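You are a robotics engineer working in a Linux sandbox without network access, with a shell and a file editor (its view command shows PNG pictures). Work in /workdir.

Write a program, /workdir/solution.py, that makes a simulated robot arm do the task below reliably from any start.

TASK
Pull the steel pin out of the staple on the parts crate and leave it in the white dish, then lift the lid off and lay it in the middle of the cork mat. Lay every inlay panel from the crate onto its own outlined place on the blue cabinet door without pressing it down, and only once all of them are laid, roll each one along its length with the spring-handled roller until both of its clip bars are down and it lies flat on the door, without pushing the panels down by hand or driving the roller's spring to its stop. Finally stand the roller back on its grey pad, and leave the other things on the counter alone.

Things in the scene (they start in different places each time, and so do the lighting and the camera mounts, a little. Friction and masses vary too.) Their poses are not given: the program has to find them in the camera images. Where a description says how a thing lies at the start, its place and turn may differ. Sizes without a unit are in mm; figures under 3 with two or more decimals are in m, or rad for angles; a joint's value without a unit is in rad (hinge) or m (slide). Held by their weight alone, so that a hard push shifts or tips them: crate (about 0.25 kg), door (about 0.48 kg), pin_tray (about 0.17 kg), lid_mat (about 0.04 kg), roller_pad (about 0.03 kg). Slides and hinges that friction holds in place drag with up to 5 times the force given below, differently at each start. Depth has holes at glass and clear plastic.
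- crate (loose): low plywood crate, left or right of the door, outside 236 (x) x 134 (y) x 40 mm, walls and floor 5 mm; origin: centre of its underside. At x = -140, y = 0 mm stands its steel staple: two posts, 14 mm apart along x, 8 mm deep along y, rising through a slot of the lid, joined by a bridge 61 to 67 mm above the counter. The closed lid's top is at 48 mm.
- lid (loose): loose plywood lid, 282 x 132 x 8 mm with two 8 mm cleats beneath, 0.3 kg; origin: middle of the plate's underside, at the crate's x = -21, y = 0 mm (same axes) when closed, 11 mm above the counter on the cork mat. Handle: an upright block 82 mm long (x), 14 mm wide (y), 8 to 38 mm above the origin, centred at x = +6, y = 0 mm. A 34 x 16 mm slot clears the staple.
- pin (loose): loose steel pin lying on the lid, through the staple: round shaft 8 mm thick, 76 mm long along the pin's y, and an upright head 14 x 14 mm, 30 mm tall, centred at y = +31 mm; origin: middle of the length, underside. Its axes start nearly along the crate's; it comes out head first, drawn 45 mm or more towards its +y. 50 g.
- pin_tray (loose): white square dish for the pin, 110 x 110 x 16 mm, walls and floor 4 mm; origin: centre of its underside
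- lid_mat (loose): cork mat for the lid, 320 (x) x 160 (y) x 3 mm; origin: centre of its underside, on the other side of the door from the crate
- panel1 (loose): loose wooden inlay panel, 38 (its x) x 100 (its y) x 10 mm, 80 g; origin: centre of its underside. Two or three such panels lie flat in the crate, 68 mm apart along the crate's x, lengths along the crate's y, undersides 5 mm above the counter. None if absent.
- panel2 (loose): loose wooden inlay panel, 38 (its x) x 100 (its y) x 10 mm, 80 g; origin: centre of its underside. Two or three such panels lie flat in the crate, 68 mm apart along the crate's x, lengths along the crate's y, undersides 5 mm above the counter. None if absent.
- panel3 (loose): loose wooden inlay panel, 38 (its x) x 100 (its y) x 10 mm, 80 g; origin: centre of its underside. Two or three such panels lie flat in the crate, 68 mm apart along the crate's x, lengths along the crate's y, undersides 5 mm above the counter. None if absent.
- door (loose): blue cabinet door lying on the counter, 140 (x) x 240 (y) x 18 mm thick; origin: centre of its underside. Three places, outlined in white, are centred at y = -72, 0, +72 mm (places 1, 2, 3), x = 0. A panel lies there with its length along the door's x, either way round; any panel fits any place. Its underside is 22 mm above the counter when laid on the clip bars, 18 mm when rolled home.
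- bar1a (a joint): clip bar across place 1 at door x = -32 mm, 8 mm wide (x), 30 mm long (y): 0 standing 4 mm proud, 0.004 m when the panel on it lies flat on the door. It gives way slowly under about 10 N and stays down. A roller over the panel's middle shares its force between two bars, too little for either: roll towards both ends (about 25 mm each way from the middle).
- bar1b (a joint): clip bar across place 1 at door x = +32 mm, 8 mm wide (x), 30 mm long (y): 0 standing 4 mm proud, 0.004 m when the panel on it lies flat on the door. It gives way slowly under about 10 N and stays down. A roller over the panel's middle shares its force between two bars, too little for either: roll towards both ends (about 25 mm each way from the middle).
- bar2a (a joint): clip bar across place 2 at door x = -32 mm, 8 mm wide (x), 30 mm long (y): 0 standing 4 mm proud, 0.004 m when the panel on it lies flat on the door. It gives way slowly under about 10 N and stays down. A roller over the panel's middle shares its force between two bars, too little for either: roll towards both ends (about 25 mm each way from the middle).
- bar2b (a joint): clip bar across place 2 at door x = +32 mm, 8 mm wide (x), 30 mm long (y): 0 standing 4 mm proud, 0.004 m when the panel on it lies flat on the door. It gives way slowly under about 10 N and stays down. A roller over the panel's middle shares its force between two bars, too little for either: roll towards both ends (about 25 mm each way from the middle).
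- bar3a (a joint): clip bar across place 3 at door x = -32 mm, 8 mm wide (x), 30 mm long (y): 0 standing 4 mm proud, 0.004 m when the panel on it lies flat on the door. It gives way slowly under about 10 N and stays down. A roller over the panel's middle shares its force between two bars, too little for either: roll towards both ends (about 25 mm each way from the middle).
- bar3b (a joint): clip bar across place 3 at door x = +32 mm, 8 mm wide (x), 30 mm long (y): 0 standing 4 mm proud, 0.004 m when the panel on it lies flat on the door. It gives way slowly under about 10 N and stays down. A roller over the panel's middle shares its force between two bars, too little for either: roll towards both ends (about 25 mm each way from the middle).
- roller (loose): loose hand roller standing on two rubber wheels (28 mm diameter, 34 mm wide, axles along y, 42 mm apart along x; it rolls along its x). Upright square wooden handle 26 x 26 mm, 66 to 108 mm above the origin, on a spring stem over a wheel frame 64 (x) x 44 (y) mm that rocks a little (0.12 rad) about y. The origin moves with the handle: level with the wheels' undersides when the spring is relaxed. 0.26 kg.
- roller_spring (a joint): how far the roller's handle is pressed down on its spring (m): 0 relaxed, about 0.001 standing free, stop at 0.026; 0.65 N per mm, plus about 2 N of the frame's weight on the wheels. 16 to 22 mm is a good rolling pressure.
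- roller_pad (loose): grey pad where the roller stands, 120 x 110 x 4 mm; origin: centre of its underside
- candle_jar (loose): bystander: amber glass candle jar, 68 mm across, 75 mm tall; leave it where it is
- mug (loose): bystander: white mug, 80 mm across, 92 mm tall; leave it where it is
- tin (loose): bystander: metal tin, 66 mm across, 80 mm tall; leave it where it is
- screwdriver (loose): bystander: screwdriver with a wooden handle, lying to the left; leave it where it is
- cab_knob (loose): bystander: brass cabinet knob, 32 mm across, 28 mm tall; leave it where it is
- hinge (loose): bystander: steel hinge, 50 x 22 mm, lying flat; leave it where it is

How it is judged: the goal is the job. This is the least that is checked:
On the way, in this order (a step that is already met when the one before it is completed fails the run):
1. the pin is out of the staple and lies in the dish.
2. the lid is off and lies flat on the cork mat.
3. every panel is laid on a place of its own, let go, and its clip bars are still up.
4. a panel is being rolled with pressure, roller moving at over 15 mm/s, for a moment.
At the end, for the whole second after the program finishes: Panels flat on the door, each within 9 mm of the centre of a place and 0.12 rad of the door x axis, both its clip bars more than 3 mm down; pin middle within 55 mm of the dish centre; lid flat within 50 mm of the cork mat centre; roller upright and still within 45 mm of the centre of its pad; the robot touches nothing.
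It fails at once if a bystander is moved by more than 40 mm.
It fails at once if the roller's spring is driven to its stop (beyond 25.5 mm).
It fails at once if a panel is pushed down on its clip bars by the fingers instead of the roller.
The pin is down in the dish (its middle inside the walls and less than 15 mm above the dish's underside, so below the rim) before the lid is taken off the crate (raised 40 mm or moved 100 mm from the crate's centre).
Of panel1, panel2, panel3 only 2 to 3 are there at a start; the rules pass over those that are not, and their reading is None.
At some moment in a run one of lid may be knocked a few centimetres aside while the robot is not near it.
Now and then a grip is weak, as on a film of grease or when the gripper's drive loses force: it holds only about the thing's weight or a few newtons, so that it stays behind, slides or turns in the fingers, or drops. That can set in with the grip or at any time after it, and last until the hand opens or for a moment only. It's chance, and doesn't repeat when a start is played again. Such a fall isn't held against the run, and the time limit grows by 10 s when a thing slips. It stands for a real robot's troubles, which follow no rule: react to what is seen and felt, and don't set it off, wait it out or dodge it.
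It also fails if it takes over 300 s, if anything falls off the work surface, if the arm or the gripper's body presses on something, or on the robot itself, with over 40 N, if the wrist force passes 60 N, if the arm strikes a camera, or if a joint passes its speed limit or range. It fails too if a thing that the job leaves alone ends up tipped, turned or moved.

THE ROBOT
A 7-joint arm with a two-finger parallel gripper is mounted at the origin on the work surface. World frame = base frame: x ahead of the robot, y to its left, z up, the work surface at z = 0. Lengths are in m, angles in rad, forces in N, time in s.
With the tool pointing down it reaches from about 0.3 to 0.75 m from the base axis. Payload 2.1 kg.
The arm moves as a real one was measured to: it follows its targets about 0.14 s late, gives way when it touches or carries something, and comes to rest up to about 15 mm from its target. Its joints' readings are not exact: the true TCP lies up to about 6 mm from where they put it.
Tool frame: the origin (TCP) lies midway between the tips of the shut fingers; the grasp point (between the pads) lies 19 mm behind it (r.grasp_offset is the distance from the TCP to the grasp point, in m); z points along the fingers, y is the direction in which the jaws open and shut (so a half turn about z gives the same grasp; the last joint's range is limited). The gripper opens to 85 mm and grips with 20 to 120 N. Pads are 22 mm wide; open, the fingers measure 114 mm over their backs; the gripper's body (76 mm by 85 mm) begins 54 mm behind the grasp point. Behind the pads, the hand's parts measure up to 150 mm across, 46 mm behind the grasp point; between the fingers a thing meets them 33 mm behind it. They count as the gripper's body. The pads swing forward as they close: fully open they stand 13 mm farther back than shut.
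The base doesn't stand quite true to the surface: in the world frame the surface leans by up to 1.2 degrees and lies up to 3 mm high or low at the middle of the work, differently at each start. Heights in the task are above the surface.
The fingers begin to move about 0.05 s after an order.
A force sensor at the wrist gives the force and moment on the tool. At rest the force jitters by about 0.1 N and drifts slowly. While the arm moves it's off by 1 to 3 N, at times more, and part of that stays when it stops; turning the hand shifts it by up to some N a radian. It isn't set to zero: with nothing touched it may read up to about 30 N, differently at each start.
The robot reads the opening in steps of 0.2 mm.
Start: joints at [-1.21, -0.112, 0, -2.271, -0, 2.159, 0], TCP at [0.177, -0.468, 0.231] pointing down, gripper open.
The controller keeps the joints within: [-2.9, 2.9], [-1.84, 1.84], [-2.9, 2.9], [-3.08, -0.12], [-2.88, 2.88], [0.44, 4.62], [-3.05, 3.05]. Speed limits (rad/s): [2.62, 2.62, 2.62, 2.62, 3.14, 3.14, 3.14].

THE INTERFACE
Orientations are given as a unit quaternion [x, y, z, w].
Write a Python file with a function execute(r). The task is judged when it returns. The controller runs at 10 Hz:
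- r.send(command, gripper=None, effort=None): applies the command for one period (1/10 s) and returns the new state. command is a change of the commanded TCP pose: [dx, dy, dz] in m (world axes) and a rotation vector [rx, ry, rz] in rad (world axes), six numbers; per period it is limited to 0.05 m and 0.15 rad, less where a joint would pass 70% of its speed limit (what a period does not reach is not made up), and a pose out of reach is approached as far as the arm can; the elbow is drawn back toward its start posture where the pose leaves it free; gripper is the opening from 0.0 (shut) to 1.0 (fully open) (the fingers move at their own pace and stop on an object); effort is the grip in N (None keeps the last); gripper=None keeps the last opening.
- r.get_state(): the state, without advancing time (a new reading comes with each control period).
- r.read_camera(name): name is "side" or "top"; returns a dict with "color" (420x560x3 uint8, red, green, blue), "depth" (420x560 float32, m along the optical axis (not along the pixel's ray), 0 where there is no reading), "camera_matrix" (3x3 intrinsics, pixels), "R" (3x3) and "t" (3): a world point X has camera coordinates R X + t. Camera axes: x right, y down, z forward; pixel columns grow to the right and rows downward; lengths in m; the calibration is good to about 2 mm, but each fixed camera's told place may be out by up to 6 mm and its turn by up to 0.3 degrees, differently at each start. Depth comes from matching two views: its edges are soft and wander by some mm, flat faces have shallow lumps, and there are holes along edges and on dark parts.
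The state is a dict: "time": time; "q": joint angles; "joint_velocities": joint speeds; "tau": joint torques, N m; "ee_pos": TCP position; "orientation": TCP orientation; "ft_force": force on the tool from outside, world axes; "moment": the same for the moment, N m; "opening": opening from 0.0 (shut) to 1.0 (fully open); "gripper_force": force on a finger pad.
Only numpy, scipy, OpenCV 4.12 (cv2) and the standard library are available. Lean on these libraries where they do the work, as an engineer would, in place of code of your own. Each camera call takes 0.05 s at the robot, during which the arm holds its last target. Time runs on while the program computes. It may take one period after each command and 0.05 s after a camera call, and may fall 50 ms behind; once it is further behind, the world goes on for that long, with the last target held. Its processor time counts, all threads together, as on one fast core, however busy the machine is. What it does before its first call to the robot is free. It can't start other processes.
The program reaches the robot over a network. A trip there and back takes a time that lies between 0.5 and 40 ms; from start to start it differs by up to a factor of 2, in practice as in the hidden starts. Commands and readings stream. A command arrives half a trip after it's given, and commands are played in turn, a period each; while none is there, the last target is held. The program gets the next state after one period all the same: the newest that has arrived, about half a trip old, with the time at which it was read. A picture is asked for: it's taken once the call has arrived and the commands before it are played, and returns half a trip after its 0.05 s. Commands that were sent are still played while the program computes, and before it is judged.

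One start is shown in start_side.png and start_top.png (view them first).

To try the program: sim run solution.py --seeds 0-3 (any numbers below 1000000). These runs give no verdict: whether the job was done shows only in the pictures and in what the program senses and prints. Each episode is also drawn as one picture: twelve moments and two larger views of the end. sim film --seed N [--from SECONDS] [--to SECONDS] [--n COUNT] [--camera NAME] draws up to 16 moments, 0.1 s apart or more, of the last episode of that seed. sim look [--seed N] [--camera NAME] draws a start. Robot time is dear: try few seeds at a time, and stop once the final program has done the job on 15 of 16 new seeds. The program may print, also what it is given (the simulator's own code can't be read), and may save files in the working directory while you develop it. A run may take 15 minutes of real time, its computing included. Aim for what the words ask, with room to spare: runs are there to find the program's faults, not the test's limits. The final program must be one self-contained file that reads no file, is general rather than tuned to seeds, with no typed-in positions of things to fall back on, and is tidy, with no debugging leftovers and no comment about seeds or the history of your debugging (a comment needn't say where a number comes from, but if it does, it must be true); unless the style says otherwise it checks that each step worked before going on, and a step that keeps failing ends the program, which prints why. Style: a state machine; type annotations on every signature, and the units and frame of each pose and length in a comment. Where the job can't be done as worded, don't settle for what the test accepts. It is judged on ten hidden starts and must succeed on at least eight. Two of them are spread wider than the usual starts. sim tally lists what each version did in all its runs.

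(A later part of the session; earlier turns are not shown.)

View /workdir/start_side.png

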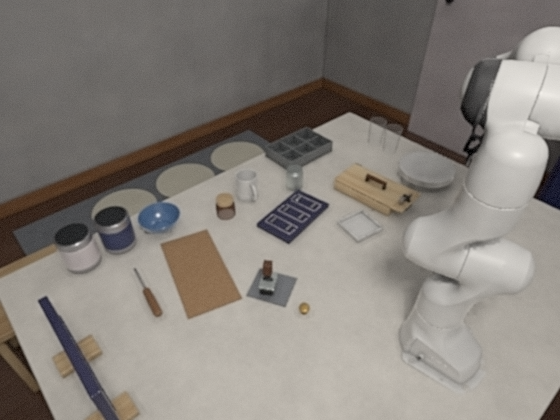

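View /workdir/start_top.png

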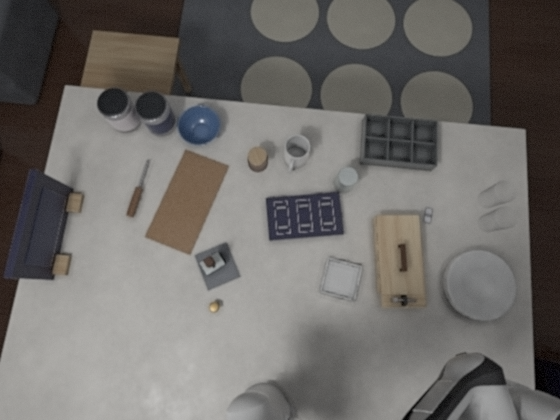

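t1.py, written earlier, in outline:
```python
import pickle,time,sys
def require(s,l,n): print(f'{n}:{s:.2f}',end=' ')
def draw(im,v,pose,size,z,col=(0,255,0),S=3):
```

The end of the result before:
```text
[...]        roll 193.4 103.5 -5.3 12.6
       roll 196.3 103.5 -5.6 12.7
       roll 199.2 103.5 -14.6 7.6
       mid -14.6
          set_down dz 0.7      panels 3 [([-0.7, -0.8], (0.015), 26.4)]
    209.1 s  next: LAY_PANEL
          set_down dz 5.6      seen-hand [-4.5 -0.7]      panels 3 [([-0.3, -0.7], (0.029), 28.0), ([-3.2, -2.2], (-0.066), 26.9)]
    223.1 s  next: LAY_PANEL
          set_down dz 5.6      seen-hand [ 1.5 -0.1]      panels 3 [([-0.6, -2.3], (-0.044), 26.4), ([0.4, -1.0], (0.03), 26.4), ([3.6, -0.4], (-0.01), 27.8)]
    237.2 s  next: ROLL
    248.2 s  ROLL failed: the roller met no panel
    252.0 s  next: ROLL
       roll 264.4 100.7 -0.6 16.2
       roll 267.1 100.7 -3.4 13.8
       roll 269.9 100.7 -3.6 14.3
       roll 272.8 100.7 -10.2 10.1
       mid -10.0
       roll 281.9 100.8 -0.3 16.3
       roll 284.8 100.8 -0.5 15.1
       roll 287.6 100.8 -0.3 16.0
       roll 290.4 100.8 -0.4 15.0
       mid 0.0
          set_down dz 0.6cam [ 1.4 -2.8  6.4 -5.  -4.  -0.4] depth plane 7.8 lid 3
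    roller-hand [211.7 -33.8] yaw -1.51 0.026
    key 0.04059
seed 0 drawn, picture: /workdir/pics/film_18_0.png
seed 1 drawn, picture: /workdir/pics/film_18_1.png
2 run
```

```bash
cd /workdir; cat > lg.py <<'E'
import pickle,sys,numpy as np
np.set_printoptions(suppress=True,linewidth=200,precision=1,floatmode='fixed')
D=pickle.load(open(f'data/r_{sys.argv[1]}.pkl','rb'));a,b=float(sys.argv[2]),float(sys.argv[3]);st=int(sys.argv[4]) if len(sys.argv)>4 else 1
L=[l for l in D['log'] if a<=l[0]<=b];f0=L[0][3];m0=L[0][7]
for t,g,w,f,wd,gf,push,m,q in L[::st]: print(f'{t:.1f}',g[:3]*1e3,'err',(w-g)*1e3,'F',f-f0,'M',(m-m0)*100,f'w {wd*1e3:.1f} {gf:.0f}')
E
python3 lg.py 0.04059 150 166 2; python3 lg.py 0.04059 119.5 122.5; cat > vw.py <<'E'
from t1 import *
D=pickle.load(open(f'data/r_{sys.argv[1]}.pkl','rb'));P=[p for p in D['ph'] if p[1]>1];T=[]
for tt in sys.argv[2:]:
    p=min(P,key=lambda p:abs(p[0]-float(tt)));d=dict(p[2]);d['colour']=d['colour'].astype(np.float32);im=big(Photo(**d))[450:1000,330:1380].copy();cv2.putText(im,f'{p[0]:.0f}',(5,25),0,.8,(0,255,0));T.append(im)
if len(T)%2:T.append(T[0]*0)
cv2.imwrite('a.png',np.vstack([np.hstack(T[i:i+2]) for i in range(0,len(T),2)]))
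E
python3 vw.py 0.04059 117 141 209 237 252 300
```

View /workdir/a.png

```text
150.1 [ 628.8 -155.5  117.0] err [ 3.8 -0.1 -2.2 -1.7] F [0.0 0.0 0.0] M [0.0 0.0 0.0] w 24.8 98
150.2 [ 628.8 -155.5  117.0] err [ 3.9 -0.3 -1.0 -1.1] F [-0.1  0.1  0.3] M [ 1.1 -3.5 -0.4] w 24.8 98
150.4 [ 628.8 -155.5  117.0] err [ 2.7 -1.3 -0.1 -0.9] F [0.2 0.1 0.6] M [ 0.0 -3.8  0.3] w 24.8 98
150.7 [ 628.8 -155.5  117.0] err [ 0.9 -1.9 -0.2 -1.2] F [-0.0 -0.0  0.5] M [ 0.6 -0.7  0.4] w 24.8 98
150.8 [ 628.8 -155.5  117.0] err [ 0.2 -1.6 -0.2 -0.6] F [0.2 0.2 0.4] M [ 0.8 -2.1  0.7] w 24.8 98
151.1 [ 628.8 -155.5  115.0] err [ 0.1 -1.6  1.7 -0.3] F [0.1 0.1 0.5] M [ 1.1 -3.5  1.8] w 24.8 98
151.2 [ 628.8 -155.5  111.0] err [-0.9 -1.0  4.1  0.6] F [0.1 0.1 0.9] M [-0.7 -2.5  2.3] w 24.8 98
151.4 [ 628.8 -155.5  107.0] err [-2.3  0.2  5.0  2.4] F [0.1 0.7 0.2] M [ 3.2 -1.5  0.6] w 24.8 98
151.7 [ 628.8 -155.5  103.0] err [-2.6  0.5  4.8  2.9] F [0.1 0.3 0.3] M [ 1.6 -3.7  1.1] w 24.8 98
151.8 [ 628.8 -155.5   99.0] err [-2.8  0.2  3.7  2.5] F [-0.7  0.6  2.9] M [13.7 20.9  0.7] w 24.8 98
152.1 [ 628.8 -155.5   95.0] err [-1.7  0.1  7.2  2.8] F [-0.2  0.2  3.6] M [ 9.1 18.4  1.4] w 24.8 98
152.2 [ 628.8 -155.5   91.0] err [-0.8  0.1  8.9  3.3] F [-0.4 -0.0  5.3] M [15.4 21.9 -0.2] w 24.8 98
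152.4 [ 628.8 -155.5   98.2] err [ 0.5  0.2 -1.5  3.9] F [-1.0  0.8  6.7] M [33.8 29.1 -1.9] w 24.8 99
152.7 [ 628.8 -155.5   98.2] err [ 1.1  0.4 -2.1  4.3] F [-0.8  0.7  7.0] M [33.0 27.8 -1.9] w 24.8 99
152.8 [ 628.8 -155.5   96.0] err [1.2 0.4 0.2 4.4] F [-0.5  1.1  7.1] M [35.2 26.7 -2.7] w 24.8 99
153.1 [ 628.8 -155.5   91.4] err [1.2 0.3 4.4 2.9] F [-0.3  1.3  7.7] M [34.4 21.0  0.4] w 24.8 99
153.2 [ 628.8 -155.5   86.9] err [1.2 0.3 3.4 2.9] F [-0.7  1.1 10.6] M [33.2 25.0  1.1] w 24.8 99
153.4 [ 628.8 -155.5   82.4] err [1.3 0.2 1.2 3.1] F [-0.9  1.1 15.7] M [35.8 36.7  0.6] w 24.8 100
153.7 [ 631.8 -155.1   82.4] err [-1.6 -0.1 -2.3  3.1] F [-0.4  0.8 16.9] M [29.3 21.8  2.0] w 24.8 100
153.8 [ 638.7 -154.3   82.4] err [-6.3 -0.8 -0.4  3.1] F [-1.2  0.9 16.2] M [44.8 47.6  0.6] w 24.8 100
154.1 [ 646.4 -153.4   82.4] err [-7.7 -0.8 -0.0  6.6] F [-2.1  0.6 15.7] M [20.0 47.8 -6.0] w 24.8 100
154.2 [ 651.8 -152.7   82.4] err [-4.9 -0.3 -0.6  8.9] F [-1.2  1.1 16.2] M [19.5 39.2 -4.6] w 24.8 100
154.4 [ 652.6 -152.6   82.4] err [ 1.0  0.5 -1.6  8.5] F [-0.2  1.2 15.1] M [30.0 21.6 -4.3] w 24.8 100
154.7 [ 652.6 -152.6   82.4] err [ 2.8  0.8 -2.3  7.4] F [-0.1  0.9 15.7] M [33.0  7.9 -0.7] w 24.8 100
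154.8 [ 652.6 -152.6   82.4] err [ 2.8  0.7 -2.3  6.3] F [ 0.1  0.9 15.3] M [36.4 11.0  0.6] w 24.8 100
155.1 [ 652.6 -152.6   82.4] err [ 2.9  0.7 -2.0  5.4] F [-0.1  1.4 15.4] M [44.7 18.0  2.4] w 24.8 100
155.2 [ 652.6 -152.6   82.4] err [ 2.9  0.7 -1.6  4.6] F [ 0.3  1.2 14.9] M [45.2  6.2  4.4] w 24.8 100
155.4 [ 652.6 -152.6   82.4] err [ 2.8  0.7 -1.4  4.4] F [ 0.3  1.1 14.9] M [44.5  2.7  4.8] w 24.8 100
155.7 [ 652.1 -152.7   82.4] err [ 3.3  0.7 -1.5  4.4] F [ 0.4  1.4 14.9] M [46.5 -0.8  4.5] w 24.8 100
155.8 [ 648.7 -153.1   82.4] err [ 6.6  1.1 -1.4  3.8] F [ 1.0  1.6 14.7] M [ 55.4 -22.1   3.5] w 24.8 100
156.1 [ 642.6 -153.8   82.4] err [11.4  1.8 -1.2  2.5] F [ 2.1  1.8 14.9] M [ 64.3 -58.3   8.3] w 24.8 100
156.2 [ 635.0 -154.8   82.4] err [12.5  1.8 -1.0 -0.1] F [ 2.6  2.3 14.9] M [ 61.3 -62.8   6.8] w 24.8 100
156.4 [ 626.7 -155.8   82.4] err [10.9  1.5 -0.5 -3.0] F [ 3.7  1.8 15.0] M [ 65.4 -64.2   6.6] w 24.8 100
156.7 [ 618.5 -156.7   82.4] err [ 8.2  1.1 -0.1 -3.4] F [ 3.0  1.6 14.7] M [ 59.9 -64.0   5.0] w 24.8 100
156.8 [ 611.6 -157.6   82.4] err [ 5.3  0.7  0.2 -3.6] F [ 2.6  1.2 15.5] M [ 52.9 -57.3   3.1] w 24.8 100
157.1 [ 606.8 -158.2   82.4] err [ 1.3  0.0 -0.2 -4.1] F [ 1.9  1.1 13.7] M [ 44.3 -41.1   2.6] w 24.8 100
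157.2 [ 604.9 -158.4   82.4] err [-3.7 -0.7 -1.3 -4.3] F [ 0.2  0.9 14.0] M [36.6  5.8  2.8] w 24.8 100
157.4 [ 604.9 -158.4   82.4] err [-6.4 -1.1 -2.2 -5.0] F [-0.9  0.6 14.0] M [16.1 34.3  3.5] w 24.8 100
157.7 [ 604.9 -158.4   82.4] err [-8.0 -1.4 -2.7 -6.0] F [-1.6  0.3 14.5] M [ 7.9 61.7  4.6] w 24.8 100
157.8 [ 604.9 -158.4   82.4] err [-7.9 -1.4 -2.5 -4.6] F [-2.8  0.6 14.2] M [15.0 97.5  4.1] w 24.8 100
158.1 [ 604.9 -158.4   82.4] err [-7.3 -1.5 -2.0 -4.1] F [-2.9  0.9 13.7] M [ 29.3 101.3   3.1] w 24.8 100
158.2 [ 604.9 -158.4   82.4] err [-5.9 -1.7 -0.9 -4.2] F [-2.5  0.8 13.1] M [24.0 93.3  3.0] w 24.8 100
158.4 [ 604.9 -158.4   82.4] err [-5.8 -1.7 -0.8 -4.2] F [-2.5  0.8 13.1] M [25.0 92.4  1.8] w 24.8 100
158.7 [ 606.8 -158.2   82.4] err [-7.5 -1.9 -0.7 -4.1] F [-3.0  0.4 13.0] M [ 14.4 100.3   3.1] w 24.8 100
158.8 [ 611.6 -157.6   82.4] err [-9.1 -2.3  0.4 -2.8] F [-3.3  0.0 12.7] M [ 1.5 94.4  1.4] w 24.8 100
159.1 [ 618.5 -156.7   82.4] err [-8.3 -2.7  0.6  0.4] F [-3.1 -0.6 12.5] M [-2.5 87.6  1.7] w 24.8 100
159.2 [ 626.7 -155.8   82.4] err [-7.6 -2.9  0.7  3.3] F [-2.6 -0.2 12.3] M [-10.6  92.2   1.0] w 24.8 100
159.4 [ 635.0 -154.8   82.4] err [-6.8 -2.5  0.5  3.7] F [-2.5 -0.7 12.9] M [-17.5  91.4   1.2] w 24.8 100
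159.7 [ 642.6 -153.8   82.4] err [-5.7 -1.7  0.4  3.7] F [-2.5 -0.9 12.4] M [-20.2  92.4   0.6] w 24.8 100
159.8 [ 648.7 -153.1   82.4] err [-4.1 -0.9  0.3  3.9] F [-3.3 -0.5 12.8] M [-17.5  90.3   0.4] w 24.8 100
160.1 [ 652.1 -152.7   82.4] err [-1.1 -0.3 -0.1  4.3] F [-2.8 -0.0 12.3] M [-13.1  86.1   0.2] w 24.8 100
160.2 [ 652.6 -152.6   82.4] err [ 1.9  0.2 -0.4  4.6] F [-2.1 -0.7 12.7] M [-6.9 80.0  0.5] w 24.8 100
160.4 [ 652.6 -152.6   82.4] err [ 2.0  0.2 -0.4  4.5] F [-2.5 -0.7 13.0] M [-17.8  84.0   1.9] w 24.8 100
160.7 [ 652.6 -152.6   82.4] err [ 2.1  0.2 -0.6  4.5] F [-3.1 -0.4 13.0] M [-7.9 97.8  1.4] w 24.8 100
160.8 [ 652.6 -152.6   82.4] err [ 2.2  0.2 -1.4  4.5] F [-3.4  0.1 13.6] M [-1.7 99.6  0.5] w 24.8 100
161.1 [ 652.6 -152.6   82.4] err [ 2.1  0.2 -1.4  4.5] F [-2.8 -0.2 13.5] M [-1.4 93.6  2.6] w 24.8 100
161.2 [ 652.6 -152.6   82.4] err [ 2.1  0.3 -1.1  4.6] F [-2.9 -0.1 13.5] M [ 0.1 89.9  0.2] w 24.8 100
161.4 [ 652.1 -152.7   82.4] err [ 2.6  0.3 -1.1  4.6] F [-2.8  0.0 13.4] M [ 0.0 88.7  0.1] w 24.8 100
161.7 [ 648.7 -153.1   82.4] err [ 5.8  0.8 -1.1  4.6] F [-2.1 -0.1 13.4] M [-3.5 64.3  1.7] w 24.8 100
161.8 [ 642.6 -153.8   82.4] err [10.5  1.5 -0.7  4.3] F [-1.3 -0.9 12.8] M [-18.6  42.6   1.1] w 24.8 100
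162.1 [ 635.0 -154.8   82.4] err [10.9  1.3 -1.9 -0.9] F [ 0.3  0.4 12.0] M [ 27.2 -33.6   5.2] w 24.8 99
162.2 [ 626.7 -155.8   82.4] err [15.5  2.2 -1.1 -4.3] F [ 1.5 -0.3 11.8] M [  2.4 -65.9   1.7] w 24.8 99
162.4 [ 618.5 -156.7   82.4] err [13.5  1.9 -0.9 -5.8] F [ 1.6  0.3 11.1] M [ -1.8 -69.5   1.3] w 24.8 99
162.7 [ 611.6 -157.6   82.4] err [ 8.4  1.2 -0.4 -6.1] F [ 1.2 -1.3 10.9] M [-10.2 -63.4  -0.4] w 24.8 99
162.8 [ 606.8 -158.2   82.4] err [ 0.2  0.4 -2.1 -6.6] F [ 1.7 -1.4  8.1] M [-28.2 -63.6  -2.0] w 24.8 99
163.1 [ 604.9 -158.4   82.4] err [-3.5 -0.2 -4.3 -6.7] F [ 0.5 -0.6  9.3] M [-20.1 -20.7  -3.8] w 24.8 99
163.2 [ 604.9 -158.4   82.4] err [-3.6 -0.1 -3.4 -6.1] F [ 1.2 -0.7  8.5] M [-32.3 -31.4  -5.2] w 24.8 99
163.4 [ 604.9 -158.4   82.4] err [-3.6 -0.2 -2.6 -5.5] F [ 1.0 -0.7  8.4] M [-31.1 -21.4  -6.8] w 24.8 99
163.7 [ 604.9 -158.4   82.4] err [-3.5 -0.2 -2.5 -5.1] F [ 0.4 -0.8  8.3] M [-31.4 -13.0  -6.9] w 24.8 99
163.8 [ 604.9 -158.4   82.4] err [-3.5 -0.2 -2.4 -4.7] F [ 0.0 -0.8  8.3] M [-30.6  -0.6  -6.5] w 24.8 99
164.1 [ 604.9 -158.4   82.4] err [-3.5 -0.2 -2.4 -4.5] F [-0.2 -0.8  8.2] M [-31.0   3.2  -6.5] w 24.8 99
164.2 [ 604.9 -158.4   82.4] err [-3.5 -0.2 -2.4 -4.5] F [-0.2 -0.9  8.3] M [-30.0   2.9  -6.3] w 24.8 99
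164.4 [ 607.9 -158.0   82.4] err [-6.4 -0.6 -2.2 -4.5] F [-0.6 -0.6  8.2] M [-28.6  16.4  -7.2] w 24.8 99
164.7 [ 614.9 -157.2   82.4] err [-11.1  -1.2  -1.9  -3.6] F [-1.0 -0.2  8.4] M [-21.0  28.5  -8.2] w 24.8 99
164.8 [ 622.6 -156.3   82.4] err [-11.0  -1.3  -1.8   0.1] F [-1.0 -0.1  8.4] M [-19.6  31.3  -9.1] w 24.8 99
165.1 [ 627.9 -155.6   82.4] err [-6.7 -0.9 -2.1  3.8] F [-0.4  0.1  7.9] M [-13.1  30.2 -10.7] w 24.8 99
165.2 [ 628.8 -155.5   82.4] err [ 0.1 -0.1 -2.5  5.2] F [ 0.1 -0.2  7.9] M [ -1.8  25.4 -10.0] w 24.8 99
165.4 [ 628.8 -155.5   82.4] err [ 2.5  0.2 -2.8  5.4] F [-0.7  0.4  8.5] M [  1.9  26.2 -11.0] w 24.8 99
165.7 [ 628.8 -155.5   85.7] err [ 2.7  0.2 -5.9  5.4] F [-0.8  0.1  8.4] M [ 2.8 24.2 -9.7] w 24.8 99
165.8 [ 628.8 -155.5   92.2] err [ 4.3  0.3 -7.7  5.4] F [-0.1  0.1  4.8] M [18.0 23.1 -4.9] w 24.8 99
119.5 [ 440.6 -374.6   81.6] err [ 1.6  0.5 32.8  2.8] F [0.0 0.0 0.0] M [0.0 0.0 0.0] w 54.0 0
119.6 [ 440.6 -374.6   65.6] err [ 1.2  1.1 30.2  2.6] F [-1.4 -0.9 -0.1] M [0.3 1.6 0.3] w 54.0 0
119.7 [ 440.6 -374.6   54.3] err [ 0.8  1.6 22.5  2.4] F [-1.6 -0.9 -0.5] M [-0.2  0.4 -2.1] w 54.0 0
119.8 [ 440.6 -374.6   50.0] err [ 0.5  2.0 10.3  2.4] F [ 0.1 -2.6  0.3] M [-1.3  0.7  0.4] w 54.0 0
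119.9 [ 440.6 -374.6   50.0] err [ 0.1  2.4 -1.1  2.1] F [-0.8 -1.6 -1.3] M [-1.8 -0.9  0.4] w 54.0 0
120.0 [ 440.6 -374.6   50.0] err [-0.7  3.0 -6.2  2.1] F [-0.7 -1.3 -0.8] M [-0.0  1.1  0.2] w 54.0 0
120.1 [ 440.6 -374.6   50.0] err [-0.2  2.6 -5.9  2.0] F [-0.6 -1.3  0.2] M [2.5 3.5 0.2] w 54.0 0
120.2 [ 440.6 -374.6   50.0] err [ 1.5  0.6 -3.6  1.3] F [-0.5 -1.2 -0.0] M [-1.7  0.1  0.5] w 54.0 0
120.3 [ 440.6 -374.6   50.0] err [ 2.9 -1.6 -1.0 -0.0] F [-0.3 -1.5  0.1] M [-3.9  0.4 -0.2] w 54.0 0
120.4 [ 440.6 -374.6   50.0] err [ 3.4 -3.0  0.8 -1.4] F [-0.7 -1.3  0.2] M [ 0.7  3.2 -0.4] w 54.0 0
120.5 [ 440.6 -374.6   50.0] err [ 3.4 -3.7  1.7 -2.2] F [-0.8 -1.3  0.1] M [-2.9  0.0 -0.2] w 54.0 0
120.6 [ 440.6 -374.6   50.0] err [ 2.9 -3.6  2.0 -2.6] F [-0.4 -1.3 -0.0] M [-1.3  0.9 -0.6] w 54.0 0
120.7 [ 440.6 -374.6   50.0] err [ 1.9 -2.7  1.6 -2.8] F [-0.5 -1.4 -0.1] M [-1.7 -0.1  0.2] w 54.0 0
120.8 [ 440.6 -374.6   50.0] err [ 0.9 -1.8  1.1 -3.0] F [-0.3 -1.3 -0.0] M [-0.5  1.4 -1.3] w 54.0 0
120.9 [ 440.6 -374.6   47.5] err [ 0.1 -1.1  3.0 -3.0] F [-0.8 -0.9  0.2] M [-1.0  2.0 -0.8] w 54.0 0
121.0 [ 440.6 -374.6   45.0] err [-0.7 -0.4  4.4 -2.9] F [-0.4 -1.4 -0.2] M [-1.9  1.1  1.1] w 54.0 0
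121.1 [ 440.6 -374.6   42.5] err [-1.5  0.5  5.8 -2.6] F [-0.0 -1.4 -0.2] M [-1.2  0.9  1.7] w 54.0 0
121.2 [ 440.6 -374.6   40.0] err [-2.0  1.3  6.9 -2.3] F [-0.7 -1.5  0.2] M [-2.3 -0.1  0.8] w 54.0 0
121.3 [ 440.6 -374.6   37.5] err [-2.1  1.6  7.5 -2.0] F [-0.2 -1.5  0.2] M [-2.4 -0.3  1.8] w 54.0 0
121.4 [ 440.6 -374.6   35.0] err [-2.4  2.0  7.1 -1.7] F [-0.7 -1.3  0.1] M [-1.9 -0.4 -1.3] w 54.0 0
121.5 [ 440.6 -374.6   32.5] err [-2.8  2.5  6.1 -1.5] F [-0.5 -1.3 -0.5] M [-2.2  0.6 -0.2] w 54.0 0
121.6 [ 440.6 -374.6   30.0] err [-2.6  2.4  5.0 -1.3] F [-1.5 -1.0 -0.2] M [-1.0 -1.7  0.7] w 54.0 0
121.7 [ 440.6 -374.6   27.5] err [-2.1  2.1  4.0 -1.2] F [ 0.1 -1.2  0.0] M [-1.8 -0.4  1.1] w 54.0 0
121.8 [ 440.6 -374.6   25.0] err [-1.5  1.5  3.4 -1.3] F [-0.7 -1.3 -0.4] M [-2.7 -0.3 -0.1] w 54.0 0
121.9 [ 440.6 -374.6   22.5] err [-1.0  0.9  3.2 -1.5] F [-0.9 -0.9 -0.1] M [-2.7 -0.4  0.2] w 54.0 0
122.0 [ 440.6 -374.6   20.0] err [-0.5  0.4  3.2 -1.8] F [-0.6 -1.9 -0.1] M [-3.6 -2.1  0.5] w 54.0 0
122.1 [ 440.6 -374.6   17.5] err [-0.3  0.2  3.3 -1.9] F [-0.9 -1.1 -0.2] M [-1.8  0.8  0.4] w 54.0 0
122.2 [ 440.6 -374.6   15.0] err [-0.2  0.1  3.4 -2.1] F [-0.1 -1.9  0.0] M [-4.3  0.8 -0.2] w 54.0 0
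122.3 [ 440.6 -374.6   12.5] err [-0.1 -0.1  3.9 -2.1] F [-1.3 -0.4  5.6] M [20.4 53.7 -7.4] w 54.0 2
122.4 [ 440.5 -374.6   16.4] err [ 0.3 -0.1  0.2  0.2] F [-1.2 -1.0  2.6] M [11.5 31.5 -3.7] w 54.0 1
122.5 [ 440.5 -374.6   16.4] err [ 0.3 -0.1  0.2 -0.1] F [-1.4 -0.7  2.7] M [18.5 31.7 -5.9] w 54.0 1
```

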